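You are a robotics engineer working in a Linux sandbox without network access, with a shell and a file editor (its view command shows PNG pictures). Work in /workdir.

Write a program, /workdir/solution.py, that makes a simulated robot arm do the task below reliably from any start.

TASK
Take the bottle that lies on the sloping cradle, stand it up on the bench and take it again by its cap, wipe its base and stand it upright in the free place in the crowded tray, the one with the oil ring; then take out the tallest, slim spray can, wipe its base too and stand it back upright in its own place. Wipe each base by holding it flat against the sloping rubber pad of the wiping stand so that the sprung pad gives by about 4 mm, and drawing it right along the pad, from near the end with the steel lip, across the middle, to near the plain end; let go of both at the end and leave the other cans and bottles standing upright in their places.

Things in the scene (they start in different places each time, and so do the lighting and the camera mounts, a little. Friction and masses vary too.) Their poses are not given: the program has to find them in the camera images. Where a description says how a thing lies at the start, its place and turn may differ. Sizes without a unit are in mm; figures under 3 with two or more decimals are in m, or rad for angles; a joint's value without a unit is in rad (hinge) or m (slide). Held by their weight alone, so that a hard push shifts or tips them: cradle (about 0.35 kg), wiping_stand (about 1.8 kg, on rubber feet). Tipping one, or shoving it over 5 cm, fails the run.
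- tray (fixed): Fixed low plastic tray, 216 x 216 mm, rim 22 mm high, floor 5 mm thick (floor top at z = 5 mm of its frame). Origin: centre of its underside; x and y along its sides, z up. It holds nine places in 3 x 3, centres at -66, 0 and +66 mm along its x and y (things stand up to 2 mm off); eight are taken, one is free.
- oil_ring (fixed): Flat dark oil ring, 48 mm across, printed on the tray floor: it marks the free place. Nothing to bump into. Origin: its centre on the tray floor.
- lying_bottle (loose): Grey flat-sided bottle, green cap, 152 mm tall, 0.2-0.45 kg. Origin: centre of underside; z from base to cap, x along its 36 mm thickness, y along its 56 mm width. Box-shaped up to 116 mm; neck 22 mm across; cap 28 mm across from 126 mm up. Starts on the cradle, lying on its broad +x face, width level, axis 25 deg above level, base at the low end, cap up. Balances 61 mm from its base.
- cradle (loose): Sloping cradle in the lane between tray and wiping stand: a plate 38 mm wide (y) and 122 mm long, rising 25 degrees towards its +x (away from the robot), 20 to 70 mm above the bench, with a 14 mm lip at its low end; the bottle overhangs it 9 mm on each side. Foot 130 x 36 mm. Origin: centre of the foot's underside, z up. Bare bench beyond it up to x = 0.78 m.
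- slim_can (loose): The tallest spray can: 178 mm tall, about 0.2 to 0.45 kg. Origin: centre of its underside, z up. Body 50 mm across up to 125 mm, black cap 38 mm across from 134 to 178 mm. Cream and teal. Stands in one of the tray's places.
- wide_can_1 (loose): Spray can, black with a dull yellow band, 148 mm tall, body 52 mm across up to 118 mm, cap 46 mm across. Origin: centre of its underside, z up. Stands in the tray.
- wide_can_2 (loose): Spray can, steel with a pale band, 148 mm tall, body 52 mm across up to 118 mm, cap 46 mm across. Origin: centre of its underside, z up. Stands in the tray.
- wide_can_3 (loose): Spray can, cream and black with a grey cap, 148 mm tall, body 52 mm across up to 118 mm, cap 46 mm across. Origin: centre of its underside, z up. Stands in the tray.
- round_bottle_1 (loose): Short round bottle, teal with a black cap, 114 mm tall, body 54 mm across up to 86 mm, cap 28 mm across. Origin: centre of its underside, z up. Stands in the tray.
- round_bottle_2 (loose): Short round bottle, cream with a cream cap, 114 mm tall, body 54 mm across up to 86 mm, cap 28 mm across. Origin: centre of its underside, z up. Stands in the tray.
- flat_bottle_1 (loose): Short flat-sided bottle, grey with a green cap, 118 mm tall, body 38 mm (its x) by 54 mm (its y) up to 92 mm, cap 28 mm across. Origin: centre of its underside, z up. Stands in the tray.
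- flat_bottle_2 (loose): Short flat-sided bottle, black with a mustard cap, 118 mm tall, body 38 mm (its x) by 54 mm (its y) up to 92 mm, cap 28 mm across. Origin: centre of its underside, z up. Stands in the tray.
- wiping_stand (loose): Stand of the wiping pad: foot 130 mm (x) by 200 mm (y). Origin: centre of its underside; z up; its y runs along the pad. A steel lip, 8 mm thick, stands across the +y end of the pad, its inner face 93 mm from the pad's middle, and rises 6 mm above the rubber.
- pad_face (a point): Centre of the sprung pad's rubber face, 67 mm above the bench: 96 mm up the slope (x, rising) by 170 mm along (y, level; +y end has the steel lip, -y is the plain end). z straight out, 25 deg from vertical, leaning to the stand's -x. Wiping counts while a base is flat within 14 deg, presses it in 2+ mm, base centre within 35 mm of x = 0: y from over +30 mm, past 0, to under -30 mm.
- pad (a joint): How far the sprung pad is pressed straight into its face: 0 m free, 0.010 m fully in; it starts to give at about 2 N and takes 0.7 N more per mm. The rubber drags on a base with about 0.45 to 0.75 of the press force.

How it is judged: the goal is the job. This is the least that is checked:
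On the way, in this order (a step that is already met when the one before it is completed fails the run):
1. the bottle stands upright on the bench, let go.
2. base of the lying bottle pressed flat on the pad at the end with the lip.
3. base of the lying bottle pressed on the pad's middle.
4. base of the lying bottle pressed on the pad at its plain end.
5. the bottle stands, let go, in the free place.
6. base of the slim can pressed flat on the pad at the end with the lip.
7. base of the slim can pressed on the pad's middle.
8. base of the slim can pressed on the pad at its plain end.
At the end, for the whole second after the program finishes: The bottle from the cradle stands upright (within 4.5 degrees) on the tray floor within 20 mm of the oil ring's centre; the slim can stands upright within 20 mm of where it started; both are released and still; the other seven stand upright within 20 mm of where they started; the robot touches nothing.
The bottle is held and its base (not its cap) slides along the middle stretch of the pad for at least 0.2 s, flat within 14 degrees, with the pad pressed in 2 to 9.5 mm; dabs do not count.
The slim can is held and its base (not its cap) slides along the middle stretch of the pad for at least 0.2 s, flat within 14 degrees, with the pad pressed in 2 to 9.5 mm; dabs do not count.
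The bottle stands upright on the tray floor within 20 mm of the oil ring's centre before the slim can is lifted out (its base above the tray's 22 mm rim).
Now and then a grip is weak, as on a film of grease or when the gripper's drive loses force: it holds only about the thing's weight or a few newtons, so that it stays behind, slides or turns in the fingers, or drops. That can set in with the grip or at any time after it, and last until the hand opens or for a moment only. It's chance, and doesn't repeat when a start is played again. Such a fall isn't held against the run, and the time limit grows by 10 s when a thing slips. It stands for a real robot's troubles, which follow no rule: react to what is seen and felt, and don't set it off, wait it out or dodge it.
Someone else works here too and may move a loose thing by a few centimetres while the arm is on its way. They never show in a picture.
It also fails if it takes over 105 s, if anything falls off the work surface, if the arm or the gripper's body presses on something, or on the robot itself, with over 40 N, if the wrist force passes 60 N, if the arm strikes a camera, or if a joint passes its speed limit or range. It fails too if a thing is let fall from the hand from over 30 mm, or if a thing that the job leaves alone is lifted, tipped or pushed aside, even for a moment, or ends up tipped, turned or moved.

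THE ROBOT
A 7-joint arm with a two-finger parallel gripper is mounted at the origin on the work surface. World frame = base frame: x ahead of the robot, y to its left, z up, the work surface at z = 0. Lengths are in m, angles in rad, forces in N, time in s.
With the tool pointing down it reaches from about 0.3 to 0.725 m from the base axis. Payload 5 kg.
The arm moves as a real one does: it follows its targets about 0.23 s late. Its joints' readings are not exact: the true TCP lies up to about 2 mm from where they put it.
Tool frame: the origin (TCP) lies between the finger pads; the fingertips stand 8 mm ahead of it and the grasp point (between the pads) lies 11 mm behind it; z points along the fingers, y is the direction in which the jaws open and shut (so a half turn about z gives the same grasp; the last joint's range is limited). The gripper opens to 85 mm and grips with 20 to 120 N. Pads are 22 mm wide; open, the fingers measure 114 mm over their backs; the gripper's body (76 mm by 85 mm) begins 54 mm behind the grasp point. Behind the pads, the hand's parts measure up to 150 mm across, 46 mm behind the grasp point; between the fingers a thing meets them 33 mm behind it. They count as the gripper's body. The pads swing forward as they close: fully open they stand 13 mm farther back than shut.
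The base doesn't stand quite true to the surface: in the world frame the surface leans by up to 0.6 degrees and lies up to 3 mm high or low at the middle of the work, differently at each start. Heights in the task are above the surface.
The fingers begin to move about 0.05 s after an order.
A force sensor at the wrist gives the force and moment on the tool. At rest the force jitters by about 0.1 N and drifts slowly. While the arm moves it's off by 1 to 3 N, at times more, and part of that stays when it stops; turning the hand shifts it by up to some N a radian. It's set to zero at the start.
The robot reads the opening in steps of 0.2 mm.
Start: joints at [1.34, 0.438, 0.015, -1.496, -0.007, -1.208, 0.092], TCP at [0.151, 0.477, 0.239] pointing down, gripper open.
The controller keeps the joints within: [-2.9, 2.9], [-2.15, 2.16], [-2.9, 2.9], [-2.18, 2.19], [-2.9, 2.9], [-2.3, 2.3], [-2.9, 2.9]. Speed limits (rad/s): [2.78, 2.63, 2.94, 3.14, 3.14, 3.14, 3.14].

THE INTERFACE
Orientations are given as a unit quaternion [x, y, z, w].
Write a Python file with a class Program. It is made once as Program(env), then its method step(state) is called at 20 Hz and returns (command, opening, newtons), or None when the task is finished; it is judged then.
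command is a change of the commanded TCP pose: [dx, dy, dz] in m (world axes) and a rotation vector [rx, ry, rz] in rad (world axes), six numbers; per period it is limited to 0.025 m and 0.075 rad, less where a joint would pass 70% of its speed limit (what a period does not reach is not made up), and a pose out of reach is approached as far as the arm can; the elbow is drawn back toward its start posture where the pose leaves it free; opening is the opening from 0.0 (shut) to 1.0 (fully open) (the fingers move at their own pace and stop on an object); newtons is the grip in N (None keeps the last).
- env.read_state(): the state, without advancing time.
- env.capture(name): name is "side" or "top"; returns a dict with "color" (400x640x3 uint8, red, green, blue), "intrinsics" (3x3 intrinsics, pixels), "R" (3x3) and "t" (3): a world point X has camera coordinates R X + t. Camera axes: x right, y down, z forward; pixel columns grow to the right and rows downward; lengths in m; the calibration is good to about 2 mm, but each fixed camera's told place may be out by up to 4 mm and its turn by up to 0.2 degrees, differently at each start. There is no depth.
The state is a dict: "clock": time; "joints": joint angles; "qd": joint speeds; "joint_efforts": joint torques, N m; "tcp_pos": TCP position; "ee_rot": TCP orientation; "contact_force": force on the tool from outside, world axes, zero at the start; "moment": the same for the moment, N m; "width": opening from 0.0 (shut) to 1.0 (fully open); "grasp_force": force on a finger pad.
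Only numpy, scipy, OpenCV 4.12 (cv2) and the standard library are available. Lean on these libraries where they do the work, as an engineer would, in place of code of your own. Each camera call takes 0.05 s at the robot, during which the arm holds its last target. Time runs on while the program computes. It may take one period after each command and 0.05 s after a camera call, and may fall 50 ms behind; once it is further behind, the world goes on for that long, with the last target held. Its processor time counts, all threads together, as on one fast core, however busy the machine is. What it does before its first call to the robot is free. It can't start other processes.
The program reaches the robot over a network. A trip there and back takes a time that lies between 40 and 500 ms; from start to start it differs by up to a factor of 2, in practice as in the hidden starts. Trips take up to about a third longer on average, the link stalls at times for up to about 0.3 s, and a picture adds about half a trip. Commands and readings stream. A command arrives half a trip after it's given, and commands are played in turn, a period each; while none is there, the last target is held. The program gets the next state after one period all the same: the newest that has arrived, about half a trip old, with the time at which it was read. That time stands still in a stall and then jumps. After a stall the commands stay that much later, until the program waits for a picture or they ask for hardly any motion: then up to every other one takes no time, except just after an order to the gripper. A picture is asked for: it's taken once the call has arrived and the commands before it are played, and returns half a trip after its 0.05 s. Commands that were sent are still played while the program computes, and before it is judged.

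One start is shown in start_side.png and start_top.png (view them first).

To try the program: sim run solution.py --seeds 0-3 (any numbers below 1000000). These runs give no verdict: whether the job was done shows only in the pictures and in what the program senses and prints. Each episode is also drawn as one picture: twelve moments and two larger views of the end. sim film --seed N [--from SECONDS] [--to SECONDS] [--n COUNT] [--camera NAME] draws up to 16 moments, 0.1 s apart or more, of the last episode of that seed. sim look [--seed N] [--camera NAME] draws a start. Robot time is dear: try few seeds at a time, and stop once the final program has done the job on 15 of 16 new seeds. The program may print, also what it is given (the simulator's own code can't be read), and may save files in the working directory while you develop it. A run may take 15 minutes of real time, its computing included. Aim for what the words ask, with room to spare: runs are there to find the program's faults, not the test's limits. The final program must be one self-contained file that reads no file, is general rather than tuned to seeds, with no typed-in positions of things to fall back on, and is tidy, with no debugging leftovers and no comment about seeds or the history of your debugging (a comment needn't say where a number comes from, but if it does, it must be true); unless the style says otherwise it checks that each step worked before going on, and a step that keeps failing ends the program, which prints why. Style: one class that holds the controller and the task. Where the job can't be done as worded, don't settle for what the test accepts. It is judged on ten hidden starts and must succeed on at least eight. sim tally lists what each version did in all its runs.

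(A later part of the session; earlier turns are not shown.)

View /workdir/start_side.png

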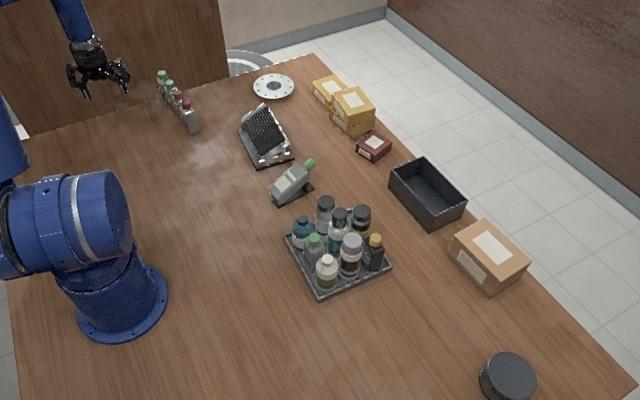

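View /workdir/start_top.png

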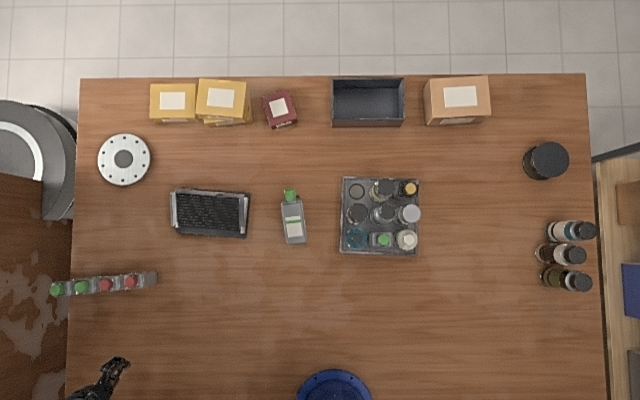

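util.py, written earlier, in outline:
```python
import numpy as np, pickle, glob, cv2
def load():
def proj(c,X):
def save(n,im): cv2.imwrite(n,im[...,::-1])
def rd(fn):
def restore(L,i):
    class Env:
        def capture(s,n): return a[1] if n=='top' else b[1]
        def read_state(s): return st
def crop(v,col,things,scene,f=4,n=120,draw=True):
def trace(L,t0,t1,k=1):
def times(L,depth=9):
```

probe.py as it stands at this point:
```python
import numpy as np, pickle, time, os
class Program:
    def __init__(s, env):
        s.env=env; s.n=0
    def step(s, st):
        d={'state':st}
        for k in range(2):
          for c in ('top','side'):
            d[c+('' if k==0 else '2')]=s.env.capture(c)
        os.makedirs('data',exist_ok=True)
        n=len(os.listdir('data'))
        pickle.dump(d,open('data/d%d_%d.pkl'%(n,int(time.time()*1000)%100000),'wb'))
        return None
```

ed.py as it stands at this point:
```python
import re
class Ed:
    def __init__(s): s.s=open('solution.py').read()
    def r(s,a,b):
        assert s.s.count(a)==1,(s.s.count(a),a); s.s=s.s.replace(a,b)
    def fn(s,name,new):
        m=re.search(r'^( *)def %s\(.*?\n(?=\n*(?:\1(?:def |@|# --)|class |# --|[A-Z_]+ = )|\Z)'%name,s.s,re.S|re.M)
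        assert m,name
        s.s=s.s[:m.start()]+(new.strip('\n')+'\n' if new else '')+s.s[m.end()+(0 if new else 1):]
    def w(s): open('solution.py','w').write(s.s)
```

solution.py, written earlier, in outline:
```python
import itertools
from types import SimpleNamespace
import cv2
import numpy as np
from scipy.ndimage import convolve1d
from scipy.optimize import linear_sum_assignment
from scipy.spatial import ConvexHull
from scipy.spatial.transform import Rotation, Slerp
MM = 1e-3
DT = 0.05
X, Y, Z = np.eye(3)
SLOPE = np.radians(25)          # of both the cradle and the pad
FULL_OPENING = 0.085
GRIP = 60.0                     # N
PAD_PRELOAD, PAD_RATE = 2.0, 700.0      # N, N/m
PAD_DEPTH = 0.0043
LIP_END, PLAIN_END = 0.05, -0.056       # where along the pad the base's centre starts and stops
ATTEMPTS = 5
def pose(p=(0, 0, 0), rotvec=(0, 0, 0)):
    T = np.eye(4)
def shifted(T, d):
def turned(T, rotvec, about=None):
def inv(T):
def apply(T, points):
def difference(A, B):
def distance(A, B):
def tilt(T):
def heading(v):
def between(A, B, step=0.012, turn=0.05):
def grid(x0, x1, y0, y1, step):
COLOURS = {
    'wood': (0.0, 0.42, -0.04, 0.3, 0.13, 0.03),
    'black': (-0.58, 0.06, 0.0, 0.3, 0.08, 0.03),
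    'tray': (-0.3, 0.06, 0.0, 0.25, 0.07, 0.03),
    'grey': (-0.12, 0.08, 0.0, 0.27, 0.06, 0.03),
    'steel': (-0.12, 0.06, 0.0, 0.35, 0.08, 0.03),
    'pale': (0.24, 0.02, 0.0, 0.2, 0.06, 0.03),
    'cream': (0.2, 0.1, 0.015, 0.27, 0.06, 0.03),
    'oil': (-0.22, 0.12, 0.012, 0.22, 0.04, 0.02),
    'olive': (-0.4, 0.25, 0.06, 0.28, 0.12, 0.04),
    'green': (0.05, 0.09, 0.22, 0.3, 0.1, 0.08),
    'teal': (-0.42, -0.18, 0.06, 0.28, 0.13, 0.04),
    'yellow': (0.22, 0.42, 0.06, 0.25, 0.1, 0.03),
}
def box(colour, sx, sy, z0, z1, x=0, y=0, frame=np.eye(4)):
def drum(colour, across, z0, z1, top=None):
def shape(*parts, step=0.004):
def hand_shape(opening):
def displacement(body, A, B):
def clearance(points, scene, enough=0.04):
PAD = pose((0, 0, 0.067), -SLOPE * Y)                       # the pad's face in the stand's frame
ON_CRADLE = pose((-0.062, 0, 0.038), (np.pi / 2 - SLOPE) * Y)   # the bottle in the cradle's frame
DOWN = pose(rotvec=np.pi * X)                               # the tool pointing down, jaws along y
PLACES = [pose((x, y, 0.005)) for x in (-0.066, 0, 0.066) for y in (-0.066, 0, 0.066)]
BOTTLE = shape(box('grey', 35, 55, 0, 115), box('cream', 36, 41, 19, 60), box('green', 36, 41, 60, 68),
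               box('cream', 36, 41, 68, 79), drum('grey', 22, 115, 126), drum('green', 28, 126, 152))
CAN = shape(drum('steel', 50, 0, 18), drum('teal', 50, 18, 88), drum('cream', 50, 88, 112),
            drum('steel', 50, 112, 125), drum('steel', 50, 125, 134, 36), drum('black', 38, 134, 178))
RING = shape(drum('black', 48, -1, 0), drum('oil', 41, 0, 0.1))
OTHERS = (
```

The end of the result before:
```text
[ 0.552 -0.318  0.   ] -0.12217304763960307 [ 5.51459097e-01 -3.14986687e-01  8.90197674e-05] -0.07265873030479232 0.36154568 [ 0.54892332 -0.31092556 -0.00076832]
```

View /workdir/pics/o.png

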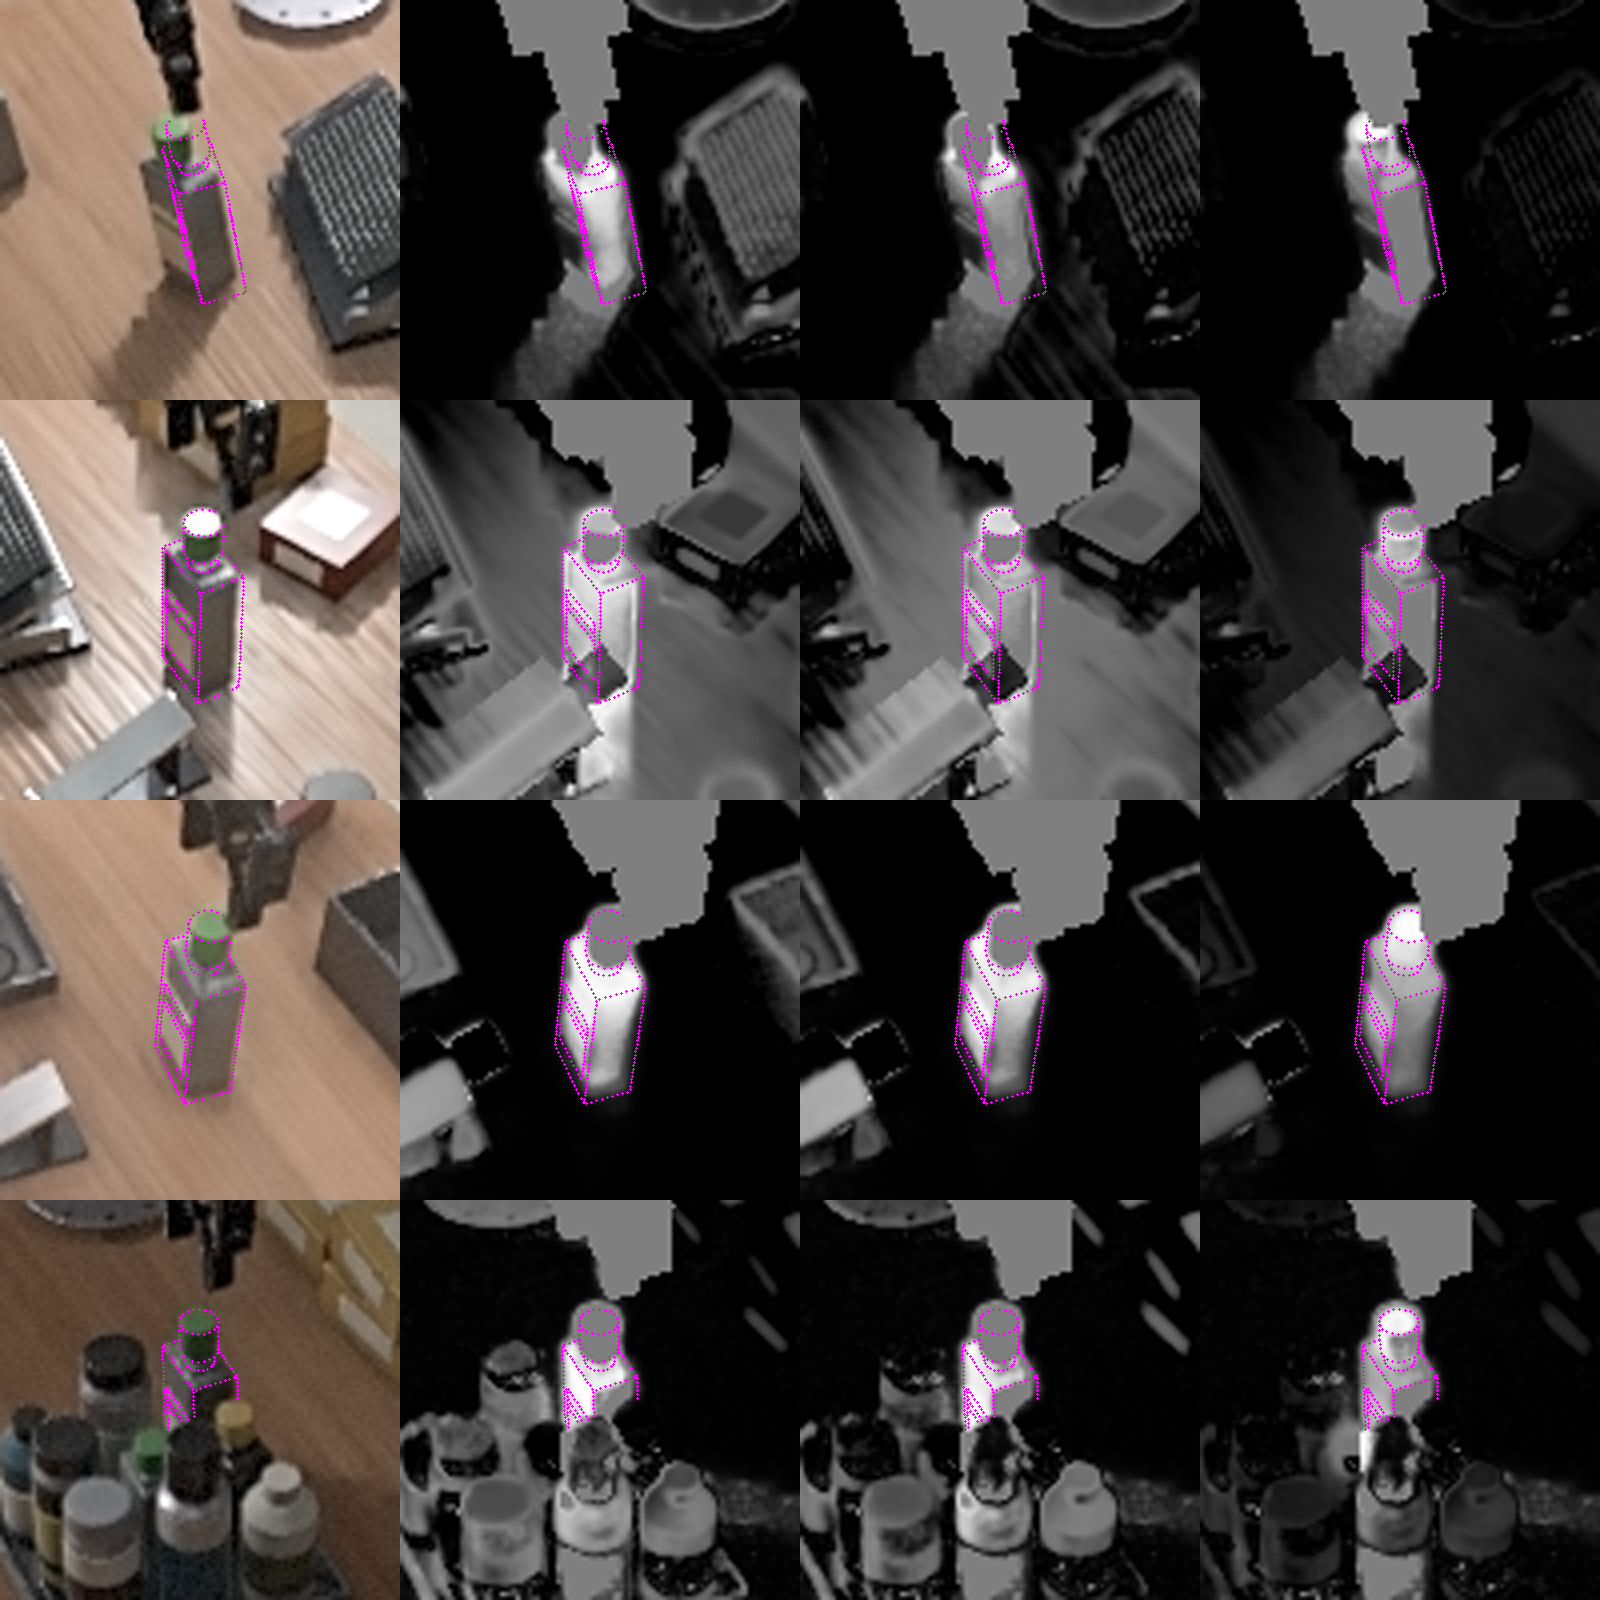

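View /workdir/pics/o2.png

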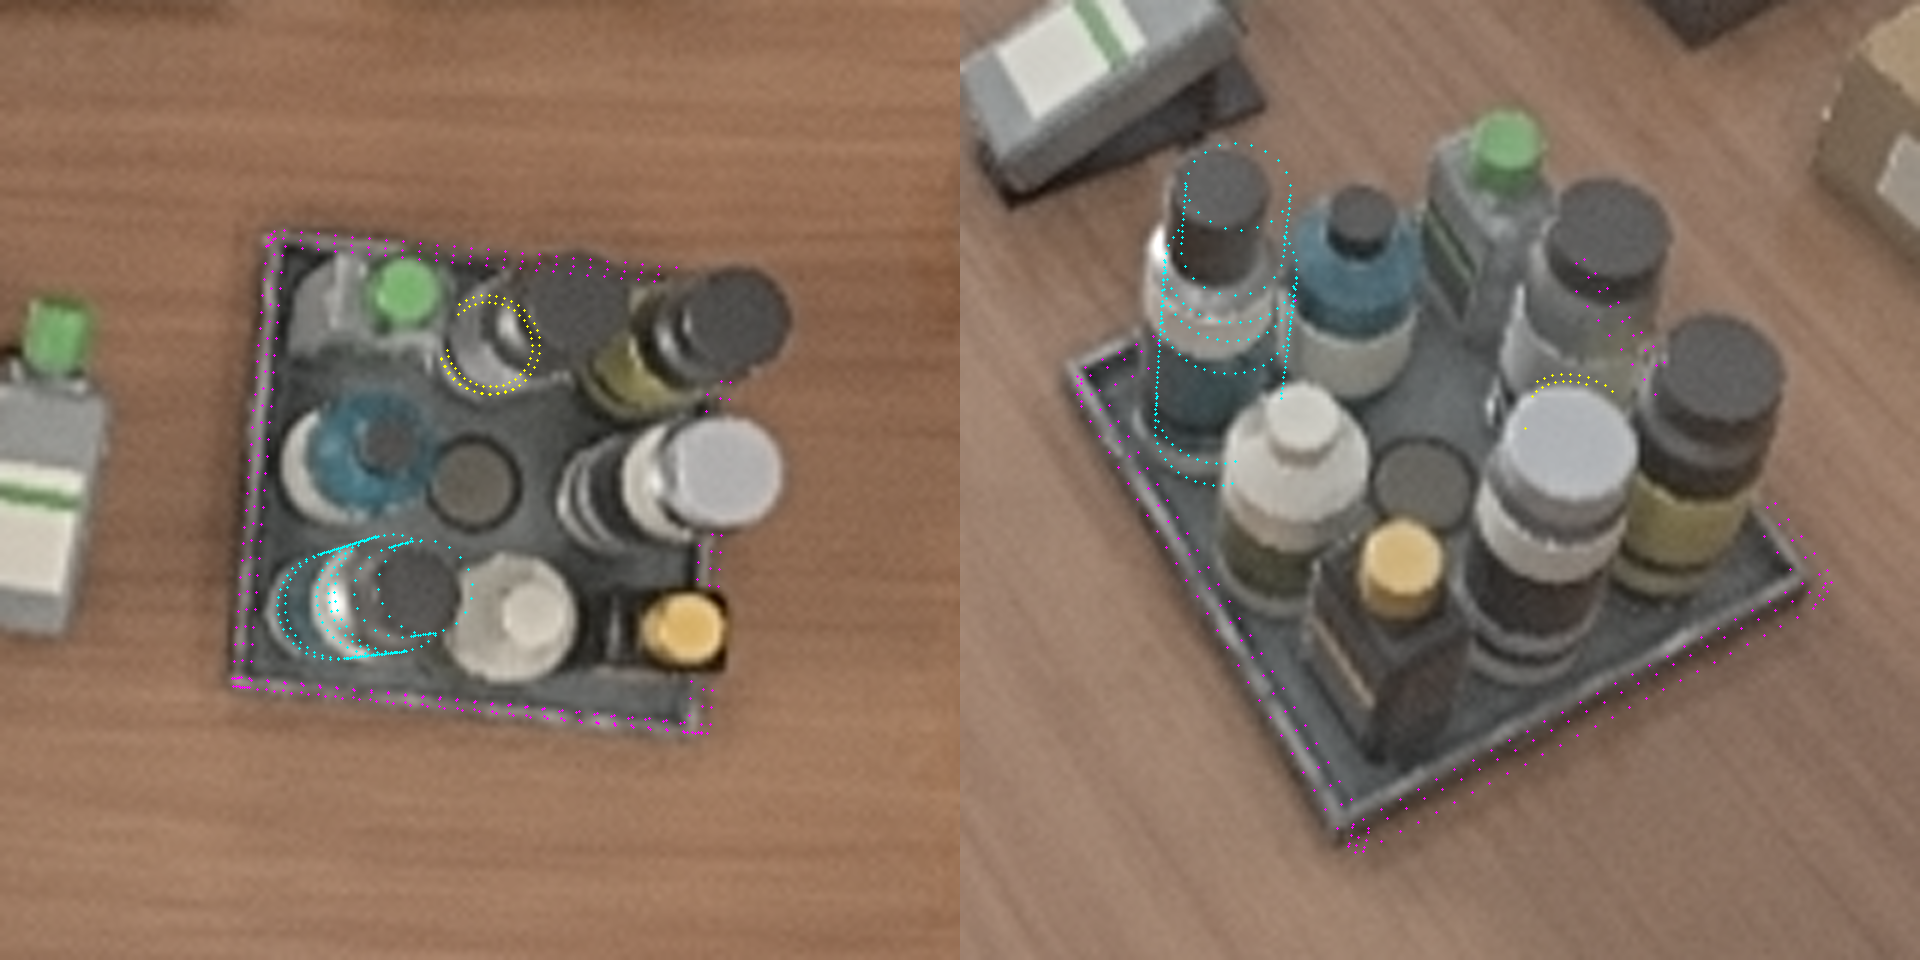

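```bash
cd /workdir; cat > t6.py <<'E'
from util import *
import solution as S
from solution import *
o=[]
for f,i in (('21190436',-2),('21190380',-2),('21190415',-2),('21190436',-3),('21190415',-4),('21190380',-4),('21190436',7),('21190415',4)):
  L=rd(f);p,_,_=restore(L,i);it=p.held or p.bottle;T=p.tool@it.grip if p.held else it.pose
  v=p.views[-1];c=p.cols[-1]
  a=crop(v,c,[(it.body,T)],p.arm()+p.scene(it),8,84)[:,96:-96];o.append(a)
save('pics/o.png',np.vstack([np.hstack(o[:4]),np.hstack(o[4:])]))
E
python3 t6.py
```

View /workdir/pics/o.png

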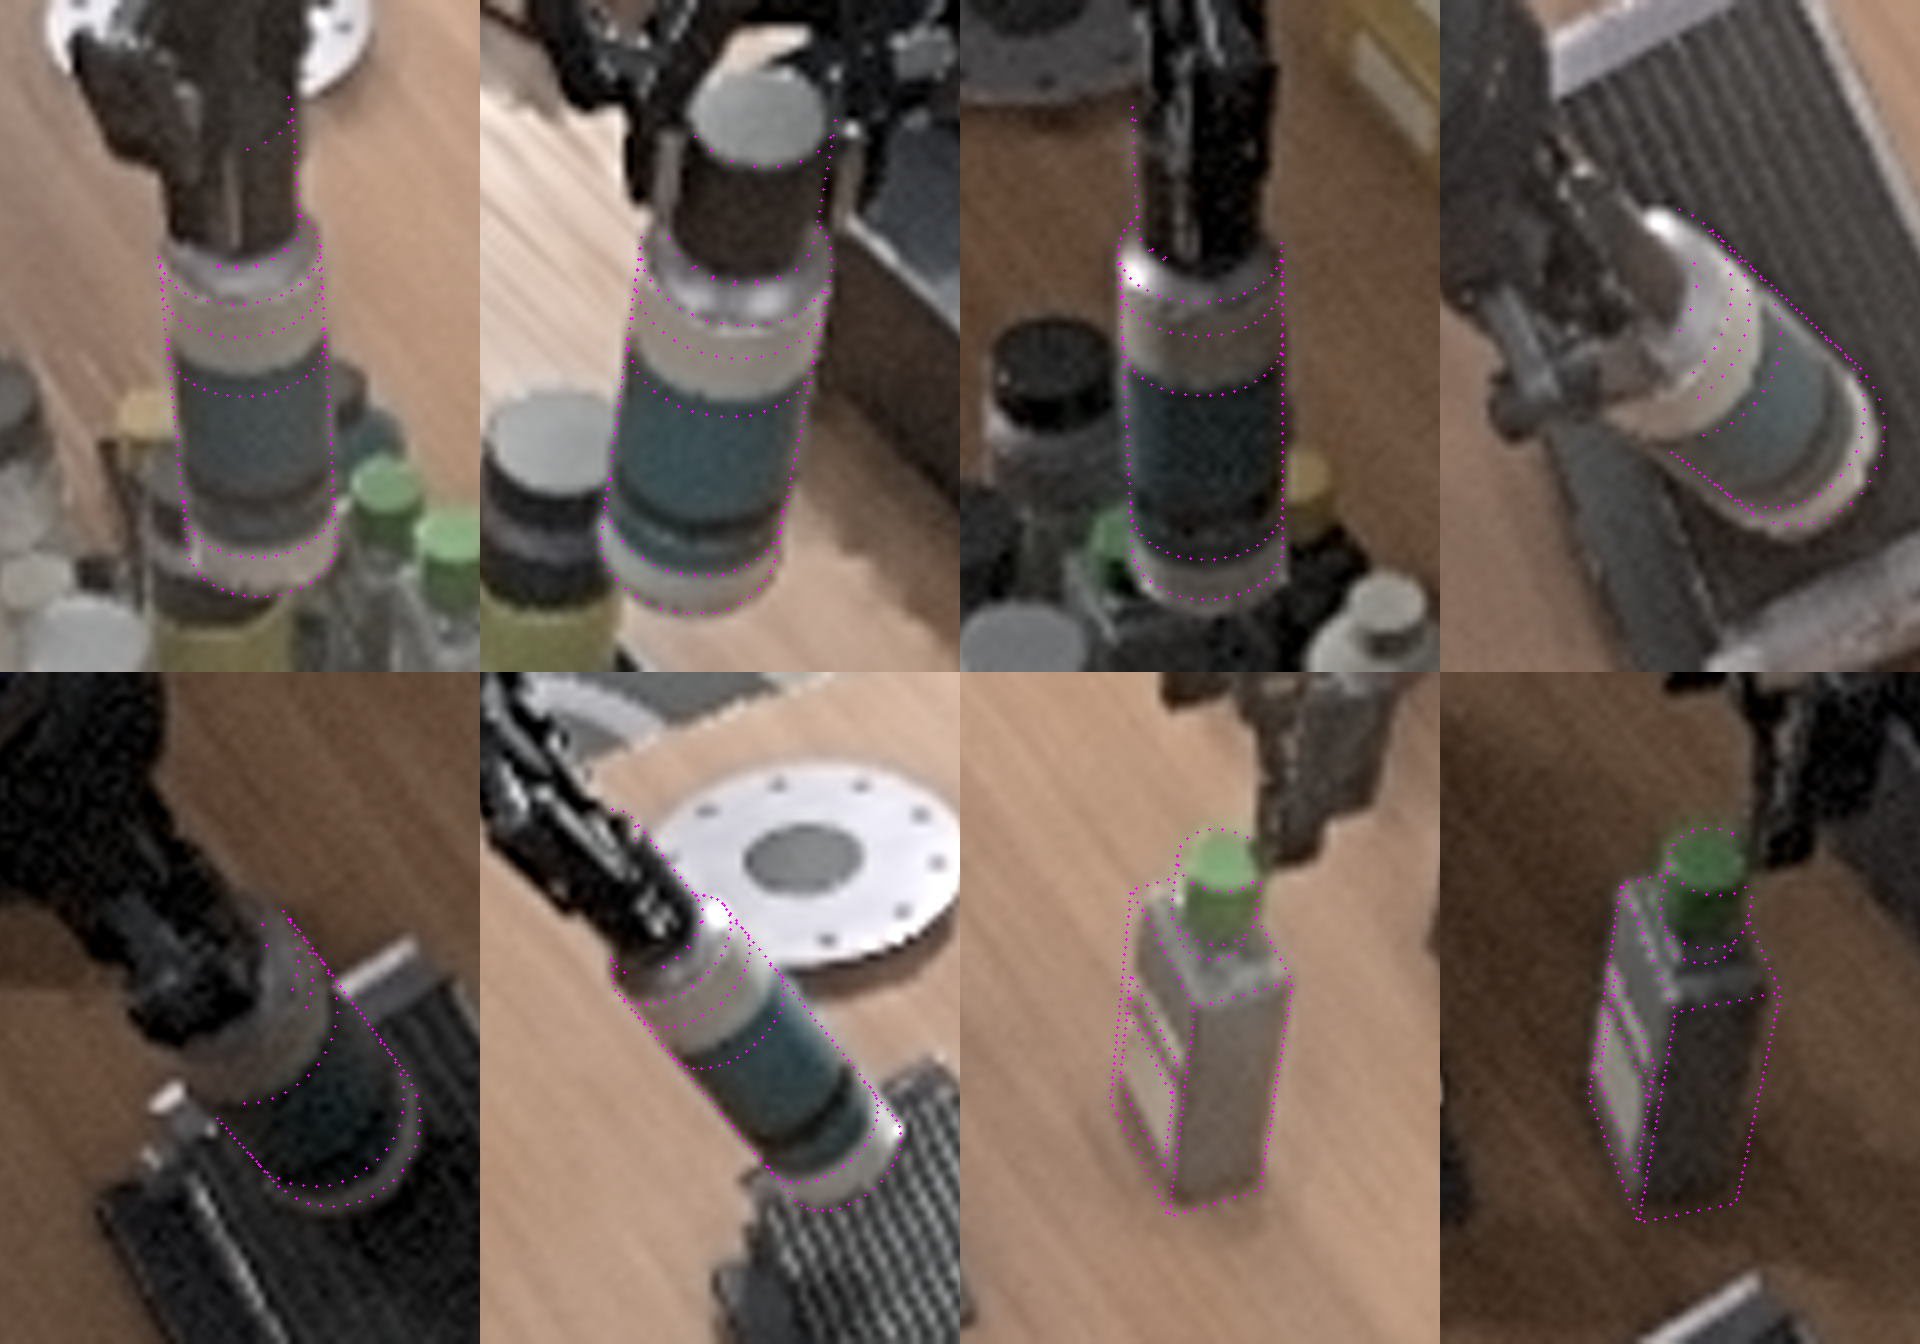

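```bash
cd /workdir; sim run probe.py --seeds 12-39 | tail -1; python3 - <<'E'
from ed import *
e=Ed()
e.r("def drum(",'''def slab(colour, sx, sy, z0, z1, bevel=3):
    """A box with its upright edges bevelled."""
    return colour, np.vstack([box(colour, sx - 2 * bevel, sy, z0, z1)[1], box(colour, sx, sy - 2 * bevel, z0, z1)[1]])


def drum(''')
e.r("box('grey', 35, 55, 0, 115), box('cream', 36, 41, 19, 60), box('green', 36, 41, 60, 68),\n               box('cream', 36, 41, 68, 79)","slab('grey', 36, 56, 0, 115), box('cream', 36.6, 41, 19, 60), box('green', 36.6, 41, 60, 68),\n               box('cream', 36.6, 41, 68, 79)")
e.r("""drum('steel', 50, 0, 18), drum('teal', 50, 18, 88), drum('cream', 50, 88, 112),
            drum('steel', 50, 112, 125), drum('steel', 50, 125, 134, 36),""","""drum('cream', 50, 0, 20), drum('teal', 50, 20, 94), drum('cream', 50, 94, 124),
            drum('steel', 50, 124, 135, 36),""")
e.r("drum('black', 38, 134, 178)","drum('black', 38, 135, 178)")
e.r("box('grey', 38, 54, 0, 92)","slab('grey', 38, 54, 0, 92)")
e.r("box('black', 38, 54, 0, 92)","slab('black', 38, 54, 0, 92)")
e.r("""        keep = keep[::1 + len(keep) // 130]
""","""        every = 1 + len(keep) // 130
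        keep = keep[::every]
""")
e.r("score += match @ facing[keep] / facing[keep].sum()","score += match @ facing[keep] * every / (len(points) / 4)")
e.r("""    while True:
        swaps = [{**layout, i: layout[j], j: layout[i]} for i, j in itertools.combinations(range(9), 2)]
        best = max([layout, *swaps], key=likeness)
        if best is layout:
            return [spots[layout[i]] for i in range(9)]
        layout = best
""","""    swaps = [(i, j) for i in range(9) for j in range(i)]
    rounds = [(i, j, k) for i in (0, 1) for j, k in itertools.permutations(range(i + 1, 9), 2)]
    while True:
        for cycles in (swaps, rounds):
            options = [{**layout, **{i: layout[j] for i, j in zip(c, c[1:] + c[:1])}} for c in cycles]
            best = max([layout, *options], key=likeness)
            if best is not layout:
                layout = best
                break
        else:
            if DBG is not None: DBG.append([round(likeness(layout)-max(likeness(s) for s in [{**layout, **{i: layout[j] for i, j in zip(c, c[1:] + c[:1])}} for c in swaps+rounds] if s[i]!=layout[i])) for i in range(2)])
            return [spots[layout[i]] for i in range(9)]
""")
e.s+="DBG=None\n"
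e.w()
E
cat > t7.py <<'E'
from util import *
import time,solution as S,sys
from solution import *
cv2.setNumThreads(1);S.DBG=[];ims=[]
for k,d in enumerate(load()):
    class Env:
        def capture(s,n): return d[n]
        def read_state(s): return d['state']
    p=Program(Env()); p.state=d['state'];p.rest=p.state['joints'];p.target=p.tool
    o=[];p.note=lambda *a:o.append(np.round(a[1:],2))
    t=time.process_time()
    try:p.survey()
    except RuntimeError as e: print(k,e);continue
    t1=time.process_time()
    V=list(p.first_views.values());sc=p.scene()
    es=[refine([v],b,T,[x for x in sc if x[0] is not b],IN_PLACE)[1] for b,T in ((RING,p.bottle.home),(CAN,p.can.pose),(TRAY,p.tray)) for v in V]
    print(k,'%.2f'%(t1-t),*o,S.DBG[-1:],np.round(es,2),p.tray[:2,3].round(2),p.stand[:2,3].round(2),p.cradle[:3,3].round(3),[round(float(np.hypot(*i.home[:2,3])),3) for i in (p.bottle,p.can)])
    ims.append(crop(V[0],d['top']['color'],[(TRAY,p.tray),(RING,p.bottle.home),(CAN,p.can.pose)],sc,2,120))
while len(ims)%8:ims.append(0*ims[0])
save('pics/o.png',np.vstack([np.hstack(ims[i:i+8]) for i in range(0,len(ims),8)]))
E
export OPENBLAS_NUM_THREADS=1; python3 t7.py
```

View /workdir/pics/o.png

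```text
28 run
0 1.28 [0.47 1.08] [0.31 0.53] [[101, 202]] [0.3  0.25 0.4  0.43 0.47 0.43] [ 0.54 -0.18] [0.55 0.3 ] [ 0.546  0.045 -0.002] [0.605, 0.514]
1 1.65 [0.51 1.24] [0.35 0.71] [[147, 379]] [0.31 0.24 0.26 0.48 0.45 0.38] [0.55 0.18] [ 0.55 -0.28] [ 0.537 -0.061 -0.   ] [0.488, 0.576]
2 1.32 [0.52 1.01] [0.36 0.62] [[401, 343]] [0.38 0.22 0.4  0.51 0.46 0.46] [ 0.54 -0.21] [0.58 0.27] [ 0.561  0.029 -0.001] [0.496, 0.64]
3 1.71 [0.51 1.23] [0.37 0.72] [[400, 399]] [0.34 0.   0.29 0.47 0.5  0.39] [0.54 0.23] [ 0.55 -0.23] [0.548 0.011 0.   ] [0.674, 0.553]
4 1.43 [0.43 1.06] [0.36 0.61] [[274, 221]] [0.29 0.19 0.18 0.35 0.42 0.4 ] [0.52 0.19] [ 0.5  -0.28] [ 0.494 -0.044 -0.001] [0.587, 0.525]
5 1.18 [0.48 1.03] [0.4  0.61] [[233, 778]] [0.32 0.28 0.34 0.46 0.36 0.41] [ 0.6  -0.31] [0.59 0.16] [ 0.582 -0.06  -0.002] [0.613, 0.671]
6 1.08 [0.52 0.88] [0.33 0.63] [[478, 215]] [0.31 0.   0.36 0.55 0.46 0.43] [0.54 0.16] [ 0.56 -0.3 ] [ 0.528 -0.059  0.001] [0.652, 0.549]
7 0.83 [0.47 1.03] [0.32 0.59] [[28, 404]] [0.27 0.15 0.32 0.37 0.41 0.37] [ 0.55 -0.31] [0.56 0.16] [ 0.541 -0.096 -0.   ] [0.691, 0.544]
8 0.78 [0.52 1.06] [0.34 0.63] [[389, 239]] [0.25 0.06 0.3  0.36 0.4  0.31] [0.56 0.2 ] [ 0.59 -0.28] [ 0.549 -0.039 -0.   ] [0.615, 0.554]
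9 0.85 [0.36 0.78] [0.33 0.49] [[19, 296]] [0.3  0.23 0.35 0.36 0.51 0.32] [ 0.55 -0.19] [0.56 0.26] [ 0.533  0.041 -0.001] [0.615, 0.559]
10 0.83 [0.35 0.63] [0.28 0.5 ] [[241, 170]] [0.25 0.17 0.26 0.37 0.36 0.29] [0.53 0.31] [ 0.5  -0.16] [ 0.492  0.096 -0.   ] [0.572, 0.605]
11 0.78 [0.42 0.95] [0.33 0.6 ] [[50, 120]] [0.18 0.14 0.39 0.27 0.45 0.27] [0.49 0.15] [ 0.49 -0.32] [ 0.497 -0.102 -0.   ] [0.484, 0.509]
12 0.84 [0.53 1.12] [0.38 0.72] [[224, 449]] [0.34 0.29 0.47 0.45 0.5  0.43] [ 0.55 -0.21] [0.55 0.27] [ 0.521  0.044 -0.   ] [0.53, 0.613]
13 0.82 [0.45 1.05] [0.36 0.64] [[440, 153]] [0.39 0.26 0.41 0.47 0.46 0.43] [ 0.57 -0.22] [0.58 0.25] [ 0.513  0.01  -0.001] [0.523, 0.645]
14 0.81 [0.35 0.83] [0.31 0.55] [[407, 361]] [0.36 0.12 0.41 0.46 0.44 0.39] [ 0.6 -0.2] [0.64 0.27] [ 0.596  0.031 -0.002] [0.616, 0.629]
15 0.81 [0.4  0.85] [0.35 0.57] [[330, 165]] [0.23 0.17 0.32 0.44 0.36 0.4 ] [0.52 0.36] [ 0.51 -0.12] [ 0.488  0.116 -0.002] [0.68, 0.643]
16 0.89 [0.52 1.11] [0.39 0.66] [[183, 146]] [0.31 0.27 0.39 0.46 0.52 0.42] [ 0.55 -0.24] [0.55 0.23] [0.523 0.009 0.001] [0.572, 0.519]
17 0.81 [0.44 1.  ] [0.35 0.59] [[204, 451]] [0.32 0.07 0.39 0.51 0.48 0.45] [ 0.55 -0.17] [0.52 0.3 ] [ 0.491  0.058 -0.   ] [0.577, 0.569]
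18 0.78 [0.46 0.98] [0.37 0.58] [[169, 308]] [0.24 0.16 0.28 0.49 0.34 0.34] [0.57 0.31] [ 0.53 -0.15] [ 0.548  0.081 -0.001] [0.596, 0.62]
19 0.89 [0.43 0.84] [0.34 0.6 ] [[512, 405]] [0.31 0.   0.33 0.42 0.48 0.45] [ 0.62 -0.22] [0.62 0.25] [ 0.615  0.011 -0.001] [0.718, 0.653]
20 0.79 [0.51 1.03] [0.39 0.62] [[239, 500]] [0.15 0.28 0.24 0.47 0.37 0.43] [ 0.63 -0.27] [0.62 0.2 ] [ 0.604 -0.027  0.001] [0.718, 0.689]
21 0.78 [0.4  1.24] [0.3  0.61] [[182, 187]] [0.23 0.21 0.27 0.47 0.36 0.4 ] [0.57 0.13] [ 0.56 -0.33] [ 0.547 -0.12  -0.002] [0.634, 0.589]
22 0.83 [0.47 1.12] [0.36 0.62] [[108, 110]] [0.29 0.09 0.36 0.43 0.42 0.34] [0.53 0.31] [ 0.53 -0.15] [ 0.491  0.089 -0.   ] [0.672, 0.612]
23 0.82 [0.51 0.98] [0.35 0.64] [[577, 347]] [0.26 0.22 0.43 0.42 0.49 0.36] [ 0.5 -0.3] [0.5  0.15] [ 0.509 -0.08   0.   ] [0.68, 0.577]
24 0.77 [0.51 1.06] [0.29 0.57] [[192, 265]] [0.34 0.35 0.38 0.47 0.44 0.47] [ 0.6  -0.15] [0.59 0.32] [ 0.589  0.098 -0.002] [0.64, 0.61]
25 0.81 [0.45 0.92] [0.34 0.57] [[285, 46]] [0.23 0.11 0.25 0.4  0.44 0.33] [0.53 0.16] [ 0.52 -0.31] [ 0.52  -0.078 -0.   ] [0.574, 0.549]
26 0.75 [0.44 1.17] [0.37 0.64] [[40, 196]] [0.11 0.   0.4  0.45 0.41 0.47] [0.63 0.22] [ 0.64 -0.25] [ 0.608 -0.    -0.001] [0.747, 0.664]
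27 0.80 [0.54 1.  ] [0.35 0.64] [[545, 414]] [0.33 0.33 0.38 0.45 0.43 0.38] [ 0.57 -0.17] [0.55 0.29] [ 0.528  0.07  -0.   ] [0.675, 0.594]
28 0.79 [0.6  1.26] [0.39 0.75] [[289, 390]] [0.3  0.2  0.37 0.5  0.46 0.4 ] [0.58 0.32] [ 0.53 -0.16] [ 0.54   0.081 -0.   ] [0.68, 0.661]
29 0.76 [0.51 1.12] [0.4  0.74] [[264, 220]] [0.27 0.27 0.36 0.32 0.44 0.28] [0.51 0.23] [ 0.51 -0.24] [ 0.533  0.013 -0.   ] [0.558, 0.649]
30 0.77 [0.5  1.16] [0.4  0.66] [[422, 164]] [0.3  0.2  0.36 0.51 0.45 0.45] [0.51 0.17] [ 0.54 -0.29] [ 0.492 -0.061 -0.001] [0.618, 0.472]
31 0.76 [0.45 1.  ] [0.31 0.52] [[234, 426]] [0.24 0.31 0.4  0.46 0.4  0.38] [ 0.53 -0.26] [0.54 0.21] [ 0.466 -0.022 -0.001] [0.622, 0.59]
32 0.79 [0.45 0.9 ] [0.35 0.57] [[539, 328]] [0.39 0.19 0.35 0.42 0.47 0.41] [ 0.61 -0.15] [0.57 0.31] [ 0.57   0.073 -0.001] [0.615, 0.624]
33 0.70 [0.47 0.96] [0.34 0.67] [[413, 235]] [0.34 0.06 0.32 0.26 0.52 0.33] [ 0.5  -0.15] [0.49 0.32] [ 0.484  0.085 -0.001] [0.585, 0.445]
34 0.79 [0.48 0.69] [0.29 0.61] [[183, 272]] [0.16 0.06 0.37 0.42 0.39 0.35] [0.53 0.19] [ 0.55 -0.28] [ 0.523 -0.042 -0.   ] [0.564, 0.612]
35 0.81 [0.33 0.54] [0.33 0.55] [[87, 298]] [0.22 0.15 0.36 0.47 0.4  0.44] [ 0.6  -0.24] [0.61 0.24] [ 0.601  0.001 -0.002] [0.644, 0.555]
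36 0.59 [0.47 1.02] [0.37 0.63] [[42, 138]] [0.22 0.19 0.24 0.46 0.42 0.41] [0.55 0.34] [ 0.58 -0.13] [0.544 0.105 0.001] [0.591, 0.555]
37 0.61 [0.49 0.93] [0.34 0.61] [[299, 424]] [0.28 0.16 0.35 0.4  0.49 0.34] [ 0.52 -0.14] [0.54 0.33] [ 0.481  0.098 -0.001] [0.538, 0.563]
38 0.66 [0.47 1.02] [0.42 0.72] [[360, 222]] [0.26 0.19 0.34 0.45 0.45 0.45] [0.54 0.18] [ 0.56 -0.29] [ 0.495 -0.058 -0.   ] [0.588, 0.629]
39 0.61 [0.5 0.8] [0.36 0.53] [[395, 443]] [0.33 0.1  0.36 0.4  0.5  0.37] [ 0.56 -0.2 ] [0.55 0.27] [ 0.514  0.038 -0.001] [0.656, 0.593]
```

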